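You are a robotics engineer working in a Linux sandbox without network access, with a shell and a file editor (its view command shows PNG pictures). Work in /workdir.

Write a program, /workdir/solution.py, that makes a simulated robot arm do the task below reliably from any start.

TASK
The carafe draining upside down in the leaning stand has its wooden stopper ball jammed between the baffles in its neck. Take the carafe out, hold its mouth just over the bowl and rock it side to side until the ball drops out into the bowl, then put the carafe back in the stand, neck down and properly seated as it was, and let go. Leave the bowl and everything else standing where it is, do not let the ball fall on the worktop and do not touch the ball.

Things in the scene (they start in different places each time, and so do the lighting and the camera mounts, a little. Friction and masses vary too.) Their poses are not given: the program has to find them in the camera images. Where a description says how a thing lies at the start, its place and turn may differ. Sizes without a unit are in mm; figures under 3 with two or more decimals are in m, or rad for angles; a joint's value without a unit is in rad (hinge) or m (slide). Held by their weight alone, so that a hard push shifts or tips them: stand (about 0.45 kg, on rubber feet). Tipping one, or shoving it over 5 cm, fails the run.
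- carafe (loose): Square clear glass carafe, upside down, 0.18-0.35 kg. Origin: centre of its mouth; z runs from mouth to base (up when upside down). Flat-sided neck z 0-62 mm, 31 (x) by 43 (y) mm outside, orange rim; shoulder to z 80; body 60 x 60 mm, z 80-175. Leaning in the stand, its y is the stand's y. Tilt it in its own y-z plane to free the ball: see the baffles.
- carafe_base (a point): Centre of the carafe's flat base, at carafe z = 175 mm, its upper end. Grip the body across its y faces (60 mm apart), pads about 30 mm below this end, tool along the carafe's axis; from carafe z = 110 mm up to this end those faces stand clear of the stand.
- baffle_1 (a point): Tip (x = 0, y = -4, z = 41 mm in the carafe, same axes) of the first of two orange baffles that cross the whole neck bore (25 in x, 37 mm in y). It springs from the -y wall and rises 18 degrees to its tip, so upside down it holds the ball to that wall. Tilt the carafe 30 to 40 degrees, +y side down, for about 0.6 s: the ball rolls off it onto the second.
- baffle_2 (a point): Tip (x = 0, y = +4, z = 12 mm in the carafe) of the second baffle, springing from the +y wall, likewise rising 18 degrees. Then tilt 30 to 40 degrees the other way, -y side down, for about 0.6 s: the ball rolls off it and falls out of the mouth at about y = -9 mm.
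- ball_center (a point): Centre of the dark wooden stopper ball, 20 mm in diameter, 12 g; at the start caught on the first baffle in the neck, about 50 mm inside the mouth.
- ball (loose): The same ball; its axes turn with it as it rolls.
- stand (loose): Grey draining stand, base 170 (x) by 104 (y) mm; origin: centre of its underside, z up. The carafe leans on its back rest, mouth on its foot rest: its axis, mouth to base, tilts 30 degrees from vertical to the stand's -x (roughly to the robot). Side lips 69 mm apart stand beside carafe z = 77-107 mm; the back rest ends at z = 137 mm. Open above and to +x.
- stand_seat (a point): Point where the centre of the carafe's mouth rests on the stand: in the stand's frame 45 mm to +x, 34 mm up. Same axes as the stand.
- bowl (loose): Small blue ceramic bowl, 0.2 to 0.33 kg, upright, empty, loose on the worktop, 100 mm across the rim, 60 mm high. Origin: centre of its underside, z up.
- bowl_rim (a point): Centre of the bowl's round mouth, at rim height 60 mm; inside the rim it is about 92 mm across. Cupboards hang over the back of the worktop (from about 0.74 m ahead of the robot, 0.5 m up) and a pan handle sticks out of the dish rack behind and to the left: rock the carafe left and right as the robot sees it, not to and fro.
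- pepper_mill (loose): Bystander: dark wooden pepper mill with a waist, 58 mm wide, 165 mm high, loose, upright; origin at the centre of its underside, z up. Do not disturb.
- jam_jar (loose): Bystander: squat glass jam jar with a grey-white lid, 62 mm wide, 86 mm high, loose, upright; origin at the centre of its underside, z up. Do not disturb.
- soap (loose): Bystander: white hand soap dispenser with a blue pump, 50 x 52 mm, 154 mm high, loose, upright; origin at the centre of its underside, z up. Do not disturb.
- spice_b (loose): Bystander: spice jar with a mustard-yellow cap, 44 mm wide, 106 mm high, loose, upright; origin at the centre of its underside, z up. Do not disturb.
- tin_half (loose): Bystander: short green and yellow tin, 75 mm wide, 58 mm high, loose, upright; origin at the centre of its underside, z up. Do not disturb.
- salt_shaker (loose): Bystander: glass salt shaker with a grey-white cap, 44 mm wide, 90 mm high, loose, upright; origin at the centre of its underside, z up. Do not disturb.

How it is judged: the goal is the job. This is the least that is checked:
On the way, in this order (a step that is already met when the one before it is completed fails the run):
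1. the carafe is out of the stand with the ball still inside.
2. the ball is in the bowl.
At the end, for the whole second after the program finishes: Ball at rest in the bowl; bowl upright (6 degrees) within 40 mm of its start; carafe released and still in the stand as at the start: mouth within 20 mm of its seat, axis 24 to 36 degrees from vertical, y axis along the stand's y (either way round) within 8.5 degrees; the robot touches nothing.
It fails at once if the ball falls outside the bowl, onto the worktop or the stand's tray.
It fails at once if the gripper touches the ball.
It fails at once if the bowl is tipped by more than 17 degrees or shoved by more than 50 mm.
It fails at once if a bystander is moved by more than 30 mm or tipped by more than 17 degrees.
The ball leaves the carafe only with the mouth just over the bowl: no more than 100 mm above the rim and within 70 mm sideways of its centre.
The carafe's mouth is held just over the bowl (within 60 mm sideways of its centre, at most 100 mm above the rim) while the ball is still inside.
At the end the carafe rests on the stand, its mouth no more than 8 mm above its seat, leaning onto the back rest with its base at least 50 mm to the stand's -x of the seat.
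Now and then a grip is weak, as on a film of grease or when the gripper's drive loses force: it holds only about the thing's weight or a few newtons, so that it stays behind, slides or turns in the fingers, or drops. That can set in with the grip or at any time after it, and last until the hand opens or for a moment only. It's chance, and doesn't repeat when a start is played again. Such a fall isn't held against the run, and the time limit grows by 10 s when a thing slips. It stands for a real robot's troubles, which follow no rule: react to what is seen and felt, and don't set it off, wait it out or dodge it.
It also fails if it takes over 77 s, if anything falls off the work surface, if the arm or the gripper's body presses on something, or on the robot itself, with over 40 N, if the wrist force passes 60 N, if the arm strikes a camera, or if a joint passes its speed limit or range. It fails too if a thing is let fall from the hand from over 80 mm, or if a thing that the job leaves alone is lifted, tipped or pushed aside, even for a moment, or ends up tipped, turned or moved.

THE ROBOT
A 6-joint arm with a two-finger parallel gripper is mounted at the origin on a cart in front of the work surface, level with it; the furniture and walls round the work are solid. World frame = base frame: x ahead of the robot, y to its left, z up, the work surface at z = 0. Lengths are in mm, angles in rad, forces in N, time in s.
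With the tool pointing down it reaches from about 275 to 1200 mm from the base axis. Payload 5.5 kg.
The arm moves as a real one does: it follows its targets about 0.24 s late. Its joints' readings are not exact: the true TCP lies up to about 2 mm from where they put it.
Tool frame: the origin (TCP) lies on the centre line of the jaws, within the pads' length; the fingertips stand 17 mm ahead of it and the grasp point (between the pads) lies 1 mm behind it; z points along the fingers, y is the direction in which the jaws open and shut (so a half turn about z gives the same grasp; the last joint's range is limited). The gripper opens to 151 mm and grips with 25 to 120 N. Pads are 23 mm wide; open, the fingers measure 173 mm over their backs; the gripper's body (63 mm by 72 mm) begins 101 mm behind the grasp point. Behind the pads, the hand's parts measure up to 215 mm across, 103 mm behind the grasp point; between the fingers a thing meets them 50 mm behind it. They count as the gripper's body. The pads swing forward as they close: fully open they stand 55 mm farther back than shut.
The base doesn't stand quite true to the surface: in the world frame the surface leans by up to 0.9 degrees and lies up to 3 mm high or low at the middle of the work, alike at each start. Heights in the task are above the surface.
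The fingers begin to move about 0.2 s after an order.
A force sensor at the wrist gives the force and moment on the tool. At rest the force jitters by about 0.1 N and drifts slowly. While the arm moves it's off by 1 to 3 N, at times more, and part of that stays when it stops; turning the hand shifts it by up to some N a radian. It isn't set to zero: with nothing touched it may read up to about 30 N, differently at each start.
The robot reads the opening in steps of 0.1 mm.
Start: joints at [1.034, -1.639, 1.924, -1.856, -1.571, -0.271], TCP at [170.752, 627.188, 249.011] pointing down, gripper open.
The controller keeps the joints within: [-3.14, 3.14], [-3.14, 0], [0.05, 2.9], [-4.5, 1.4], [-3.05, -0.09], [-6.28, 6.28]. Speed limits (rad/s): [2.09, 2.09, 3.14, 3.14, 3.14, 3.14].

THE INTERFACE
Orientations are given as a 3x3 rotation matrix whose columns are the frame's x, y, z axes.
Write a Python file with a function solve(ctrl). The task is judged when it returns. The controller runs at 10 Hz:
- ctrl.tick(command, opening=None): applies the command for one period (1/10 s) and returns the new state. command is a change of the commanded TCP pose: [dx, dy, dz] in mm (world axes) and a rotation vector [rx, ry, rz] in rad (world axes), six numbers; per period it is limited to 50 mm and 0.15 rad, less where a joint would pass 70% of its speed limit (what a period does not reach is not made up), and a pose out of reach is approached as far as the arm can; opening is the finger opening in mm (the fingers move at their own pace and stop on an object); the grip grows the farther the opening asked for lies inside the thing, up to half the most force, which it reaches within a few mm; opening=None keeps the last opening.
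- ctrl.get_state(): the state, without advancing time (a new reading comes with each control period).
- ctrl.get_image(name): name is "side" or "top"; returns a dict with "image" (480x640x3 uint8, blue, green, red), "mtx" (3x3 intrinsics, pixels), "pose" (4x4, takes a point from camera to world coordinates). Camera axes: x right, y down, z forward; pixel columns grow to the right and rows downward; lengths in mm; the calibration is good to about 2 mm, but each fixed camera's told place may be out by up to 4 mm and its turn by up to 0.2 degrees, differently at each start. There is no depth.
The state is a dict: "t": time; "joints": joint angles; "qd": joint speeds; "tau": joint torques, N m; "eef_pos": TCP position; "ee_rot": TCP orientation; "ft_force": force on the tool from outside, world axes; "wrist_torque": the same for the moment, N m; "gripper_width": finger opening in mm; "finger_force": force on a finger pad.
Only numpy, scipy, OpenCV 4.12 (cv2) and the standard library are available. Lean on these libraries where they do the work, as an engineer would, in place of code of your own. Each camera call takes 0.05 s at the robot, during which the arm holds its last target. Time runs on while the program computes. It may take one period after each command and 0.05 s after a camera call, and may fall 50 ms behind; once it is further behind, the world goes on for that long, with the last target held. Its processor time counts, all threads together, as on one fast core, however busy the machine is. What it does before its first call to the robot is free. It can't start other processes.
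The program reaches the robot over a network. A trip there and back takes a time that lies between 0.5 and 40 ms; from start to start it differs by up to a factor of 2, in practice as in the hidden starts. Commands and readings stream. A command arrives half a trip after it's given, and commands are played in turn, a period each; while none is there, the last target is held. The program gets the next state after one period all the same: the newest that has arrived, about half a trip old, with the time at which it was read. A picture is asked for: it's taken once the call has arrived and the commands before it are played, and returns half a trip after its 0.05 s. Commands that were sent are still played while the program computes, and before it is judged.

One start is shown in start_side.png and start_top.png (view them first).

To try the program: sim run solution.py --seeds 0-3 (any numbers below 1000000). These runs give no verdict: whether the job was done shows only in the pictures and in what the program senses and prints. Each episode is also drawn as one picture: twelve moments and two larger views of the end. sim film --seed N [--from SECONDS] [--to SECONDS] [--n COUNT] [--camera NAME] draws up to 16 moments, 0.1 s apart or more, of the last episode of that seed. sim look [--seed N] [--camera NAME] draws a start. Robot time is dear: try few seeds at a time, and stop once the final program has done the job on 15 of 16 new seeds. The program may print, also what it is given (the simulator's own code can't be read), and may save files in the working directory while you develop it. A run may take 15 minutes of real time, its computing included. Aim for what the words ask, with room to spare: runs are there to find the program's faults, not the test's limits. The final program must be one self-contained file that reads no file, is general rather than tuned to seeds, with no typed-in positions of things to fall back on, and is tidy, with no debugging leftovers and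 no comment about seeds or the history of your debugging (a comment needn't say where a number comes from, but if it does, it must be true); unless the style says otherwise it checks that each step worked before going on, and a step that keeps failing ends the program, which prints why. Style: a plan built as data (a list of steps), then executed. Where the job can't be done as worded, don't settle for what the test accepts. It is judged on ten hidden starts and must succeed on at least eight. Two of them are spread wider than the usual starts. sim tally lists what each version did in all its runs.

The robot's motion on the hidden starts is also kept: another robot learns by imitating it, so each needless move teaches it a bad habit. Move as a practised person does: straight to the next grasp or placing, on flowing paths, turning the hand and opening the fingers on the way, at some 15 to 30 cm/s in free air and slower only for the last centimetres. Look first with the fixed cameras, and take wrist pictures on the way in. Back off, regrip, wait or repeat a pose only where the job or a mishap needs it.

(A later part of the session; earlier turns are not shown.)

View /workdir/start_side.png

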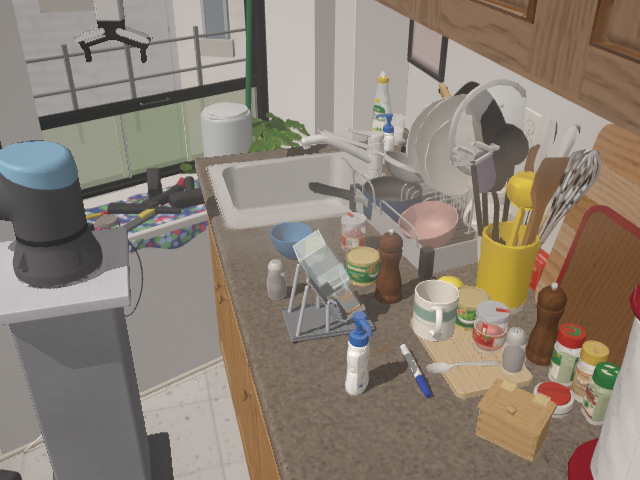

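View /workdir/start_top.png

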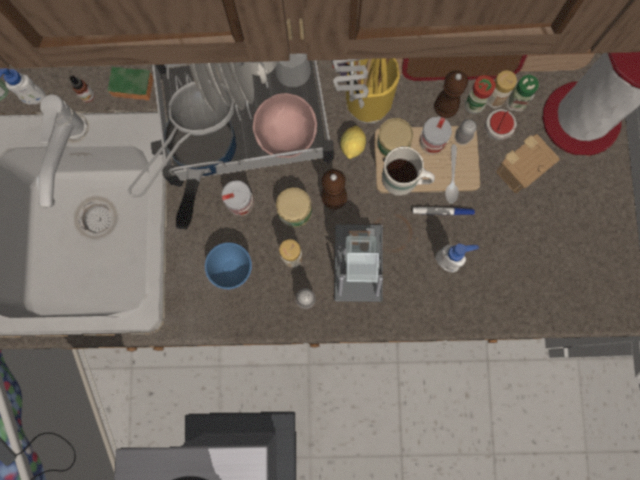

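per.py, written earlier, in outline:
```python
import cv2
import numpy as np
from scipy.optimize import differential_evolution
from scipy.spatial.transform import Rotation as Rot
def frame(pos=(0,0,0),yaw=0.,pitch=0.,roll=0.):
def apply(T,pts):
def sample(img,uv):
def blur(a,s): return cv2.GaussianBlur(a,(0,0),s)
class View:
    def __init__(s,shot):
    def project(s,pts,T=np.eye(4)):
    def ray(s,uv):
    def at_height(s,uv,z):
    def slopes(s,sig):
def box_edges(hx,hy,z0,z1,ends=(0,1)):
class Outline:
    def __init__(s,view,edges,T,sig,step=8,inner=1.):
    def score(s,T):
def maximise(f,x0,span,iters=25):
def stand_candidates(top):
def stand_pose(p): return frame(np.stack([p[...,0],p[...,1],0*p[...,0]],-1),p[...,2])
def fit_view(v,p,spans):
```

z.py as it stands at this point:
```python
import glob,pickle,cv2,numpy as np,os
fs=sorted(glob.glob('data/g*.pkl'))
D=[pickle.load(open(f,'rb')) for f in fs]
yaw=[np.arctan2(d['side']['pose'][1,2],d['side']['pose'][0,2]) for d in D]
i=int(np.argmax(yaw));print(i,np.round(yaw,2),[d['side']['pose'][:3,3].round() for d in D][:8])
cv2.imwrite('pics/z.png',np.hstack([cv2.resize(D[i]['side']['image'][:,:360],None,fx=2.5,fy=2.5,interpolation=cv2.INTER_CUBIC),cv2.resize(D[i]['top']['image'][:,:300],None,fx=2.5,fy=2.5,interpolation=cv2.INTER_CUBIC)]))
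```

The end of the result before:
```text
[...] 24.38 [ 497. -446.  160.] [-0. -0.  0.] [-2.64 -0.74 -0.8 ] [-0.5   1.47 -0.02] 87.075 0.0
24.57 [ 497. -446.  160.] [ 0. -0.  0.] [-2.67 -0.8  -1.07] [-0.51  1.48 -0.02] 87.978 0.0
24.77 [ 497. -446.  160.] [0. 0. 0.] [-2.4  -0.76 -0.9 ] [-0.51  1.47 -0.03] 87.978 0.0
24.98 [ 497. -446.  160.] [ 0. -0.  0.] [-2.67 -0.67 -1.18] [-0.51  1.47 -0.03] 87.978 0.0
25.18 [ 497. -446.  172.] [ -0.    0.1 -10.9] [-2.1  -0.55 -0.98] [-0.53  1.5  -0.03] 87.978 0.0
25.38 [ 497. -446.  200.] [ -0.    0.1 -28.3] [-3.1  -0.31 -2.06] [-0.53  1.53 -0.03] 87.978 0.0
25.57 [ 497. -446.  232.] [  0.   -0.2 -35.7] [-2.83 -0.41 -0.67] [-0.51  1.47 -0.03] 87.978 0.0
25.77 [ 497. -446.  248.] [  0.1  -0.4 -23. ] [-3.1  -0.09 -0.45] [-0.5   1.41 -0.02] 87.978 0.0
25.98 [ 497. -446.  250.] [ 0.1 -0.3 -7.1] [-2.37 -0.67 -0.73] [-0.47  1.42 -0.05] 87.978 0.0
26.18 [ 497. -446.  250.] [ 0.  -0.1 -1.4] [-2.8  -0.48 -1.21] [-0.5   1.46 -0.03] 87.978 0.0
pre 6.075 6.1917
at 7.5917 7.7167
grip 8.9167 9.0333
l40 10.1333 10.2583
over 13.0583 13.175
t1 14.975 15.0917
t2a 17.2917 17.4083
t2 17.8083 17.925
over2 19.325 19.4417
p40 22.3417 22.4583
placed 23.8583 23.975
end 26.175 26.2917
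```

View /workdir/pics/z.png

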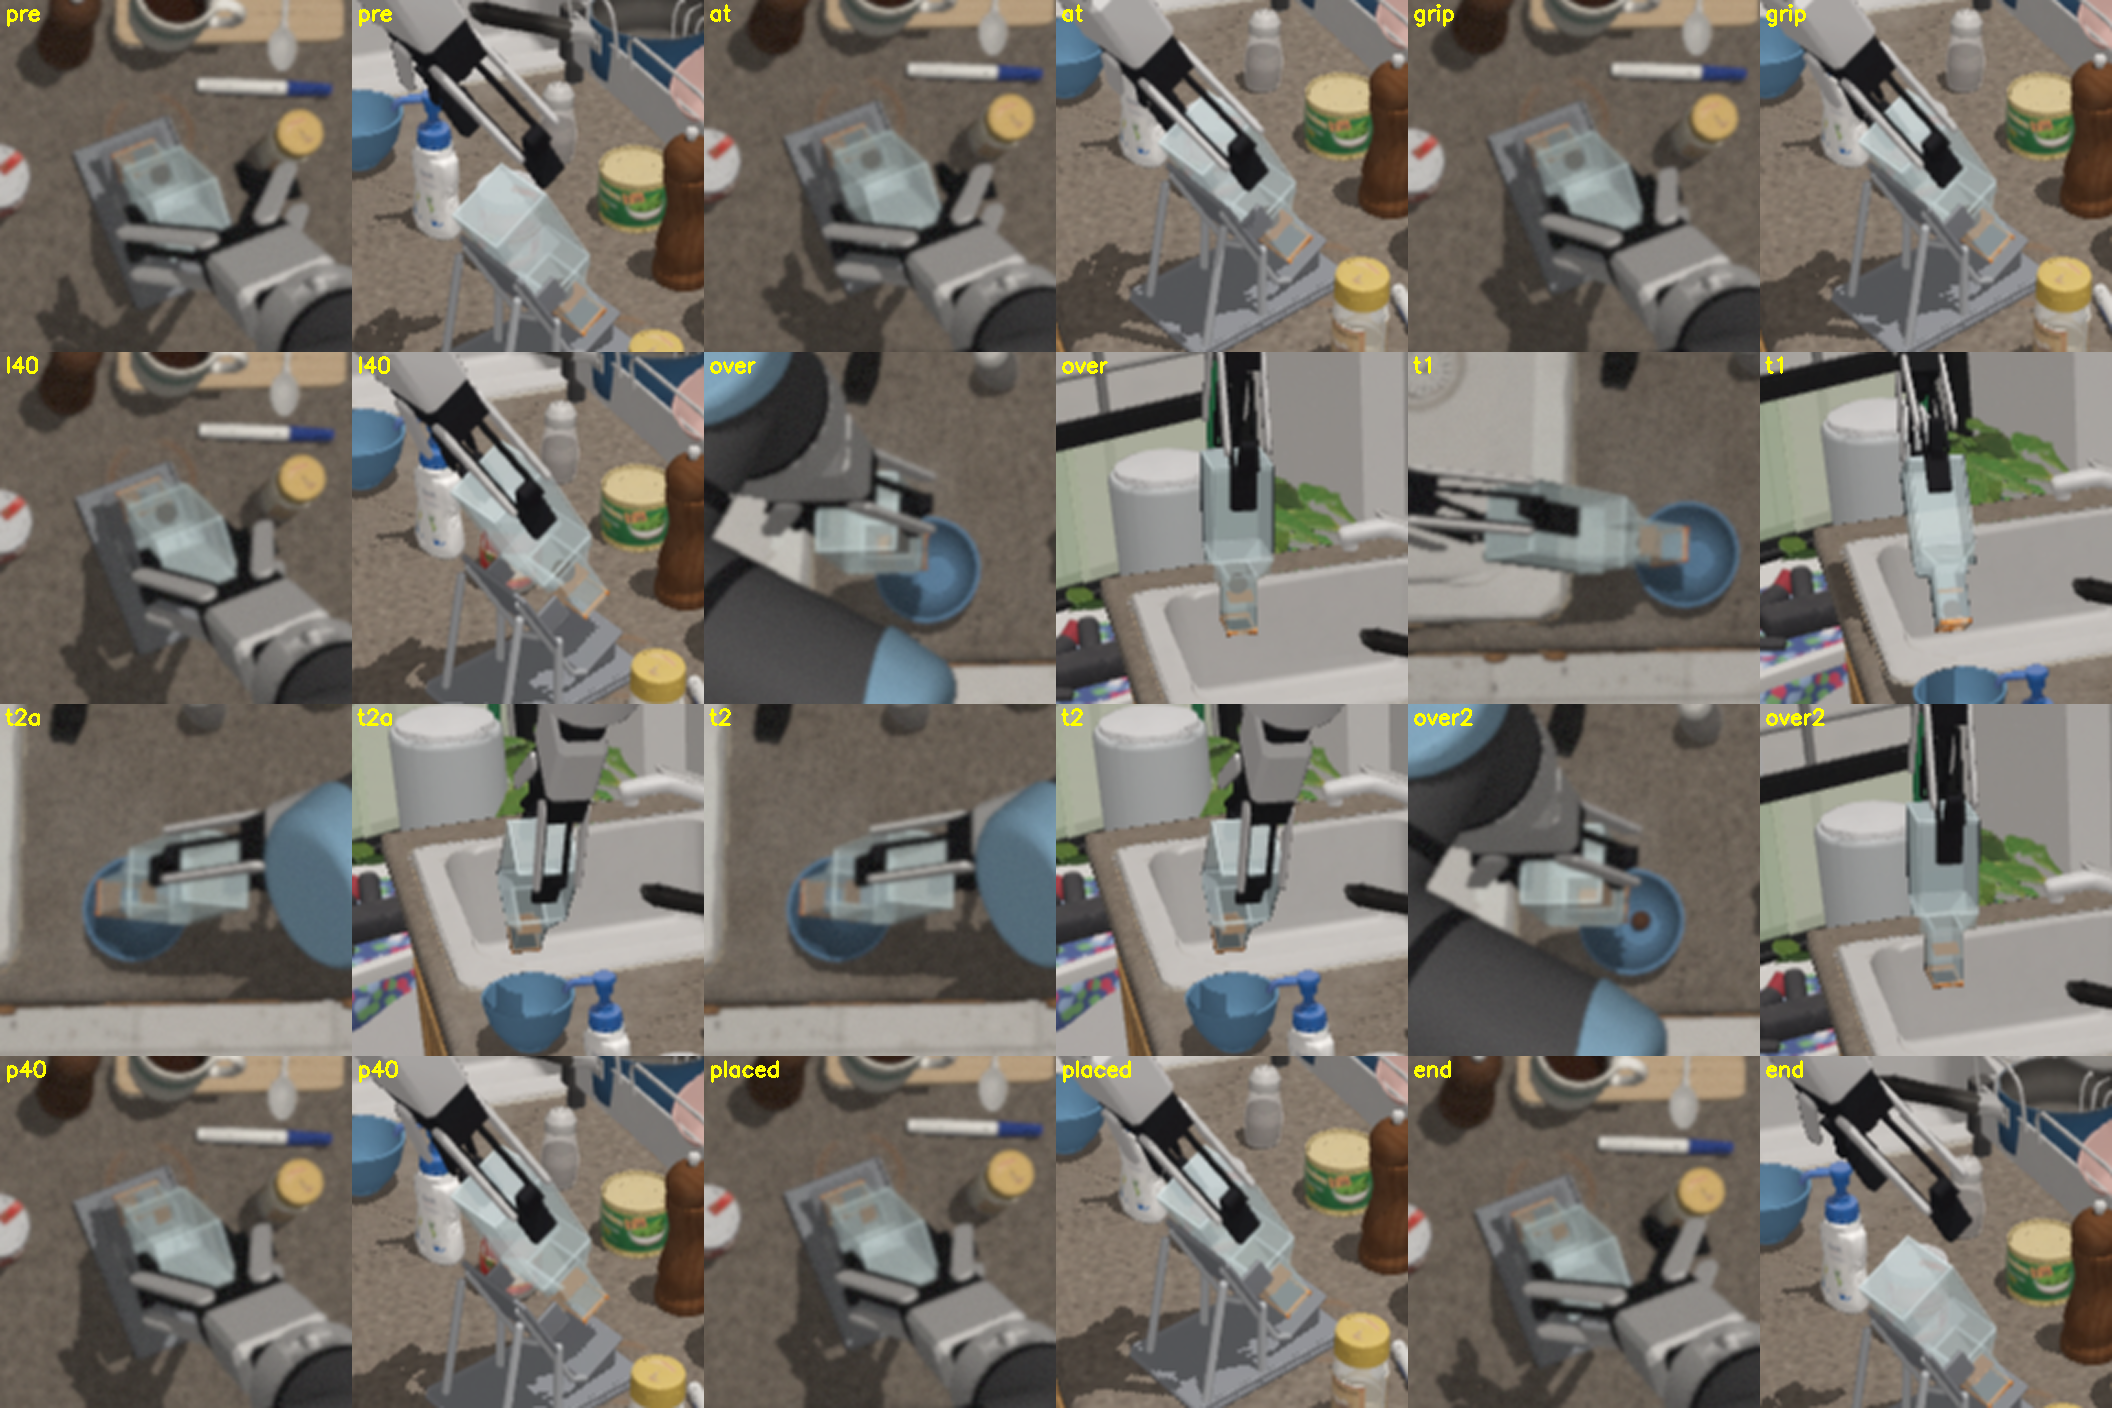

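```bash
cd /workdir; sim film --seed 0 --from 5.9 --to 9 --n 4 --camera side; sim film --seed 0 --from 19.8 --to 21.1 --n 4 --camera side
```

```text
picture: /workdir/pics/part_1_0.png
picture: /workdir/pics/part_2_0.png
```

View /workdir/pics/part_1_0.png

View /workdir/pics/part_2_0.png

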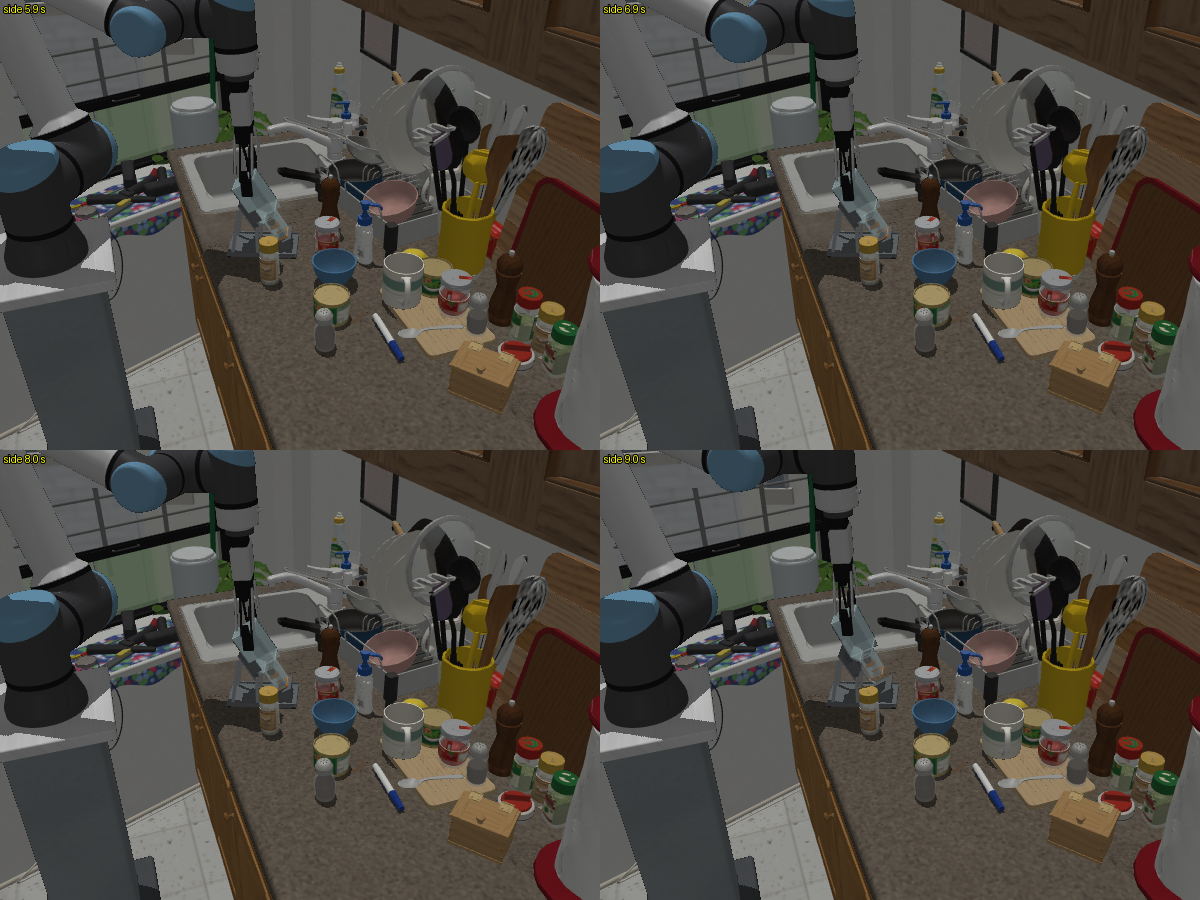

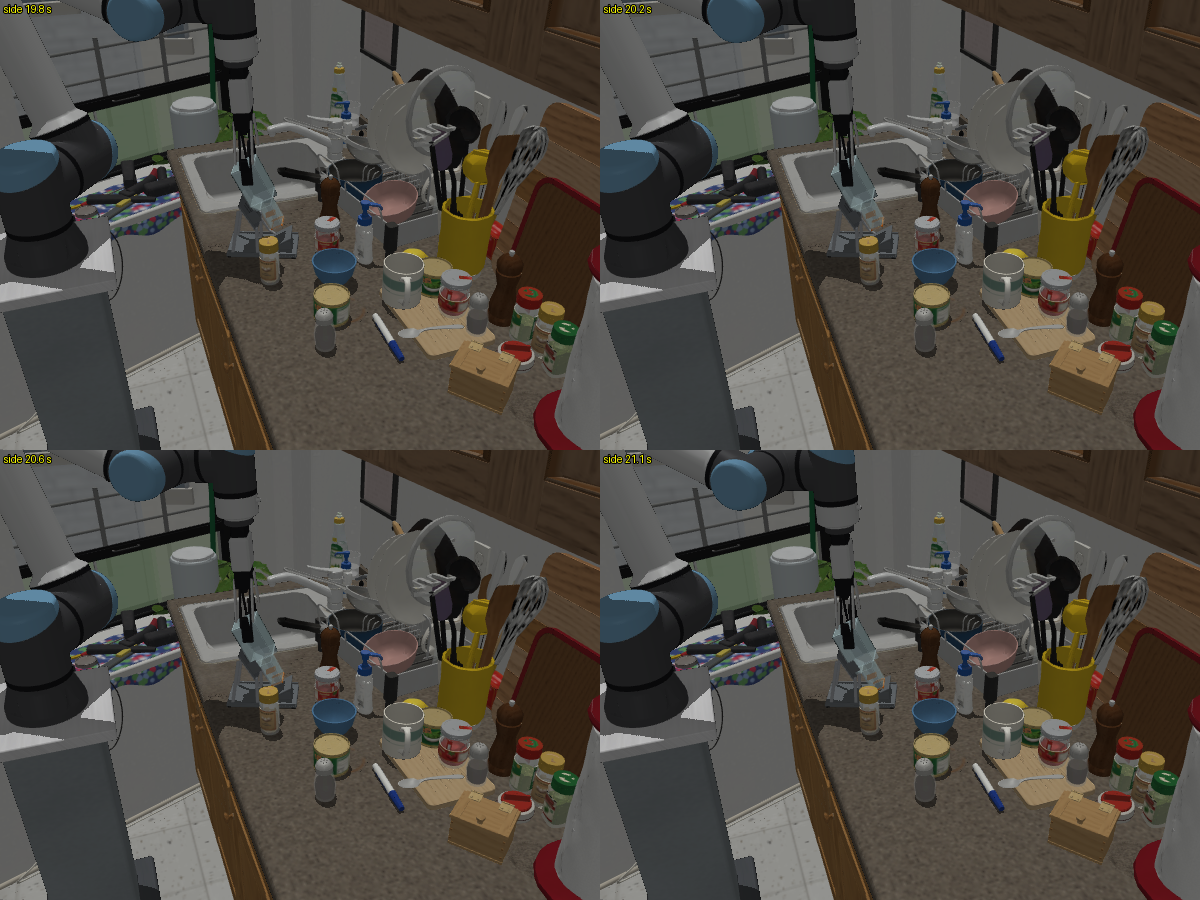

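```bash
cd /workdir; cat > z.py <<'E'
from per import *
import pickle
log,shots,p,bowl,G=pickle.load(open('logs/p523_436.pkl','rb'))
ims=[]
for k,n in((6,3),(6,2),(2,3),(2,2)):
    v=View(shots[k][n]);T=stand_pose(p)@SEATED
    c=v.project(np.array([[-10,0,70. if k==6 else 130]]),T)[0].astype(int)-50
    im=cv2.resize(shots[k][n]['image'][c[1]:c[1]+100,c[0]:c[0]+100],None,fx=8,fy=8,interpolation=cv2.INTER_CUBIC)
    for u in v.project(np.array([[x,y,z] for x in(-30,0) for y in(-34.5,34.5) for z in(77,107)]+[[-30,-30,137],[-30,30,137]]),T):cv2.circle(im,tuple(((u-c+.5)*8).astype(int)),3,(0,0,255),-1)
    ims.append(im)
cv2.imwrite('pics/z.png',np.vstack([np.hstack(ims[:2]),np.hstack(ims[2:])]))
E
python3 z.py
```

View /workdir/pics/z.png

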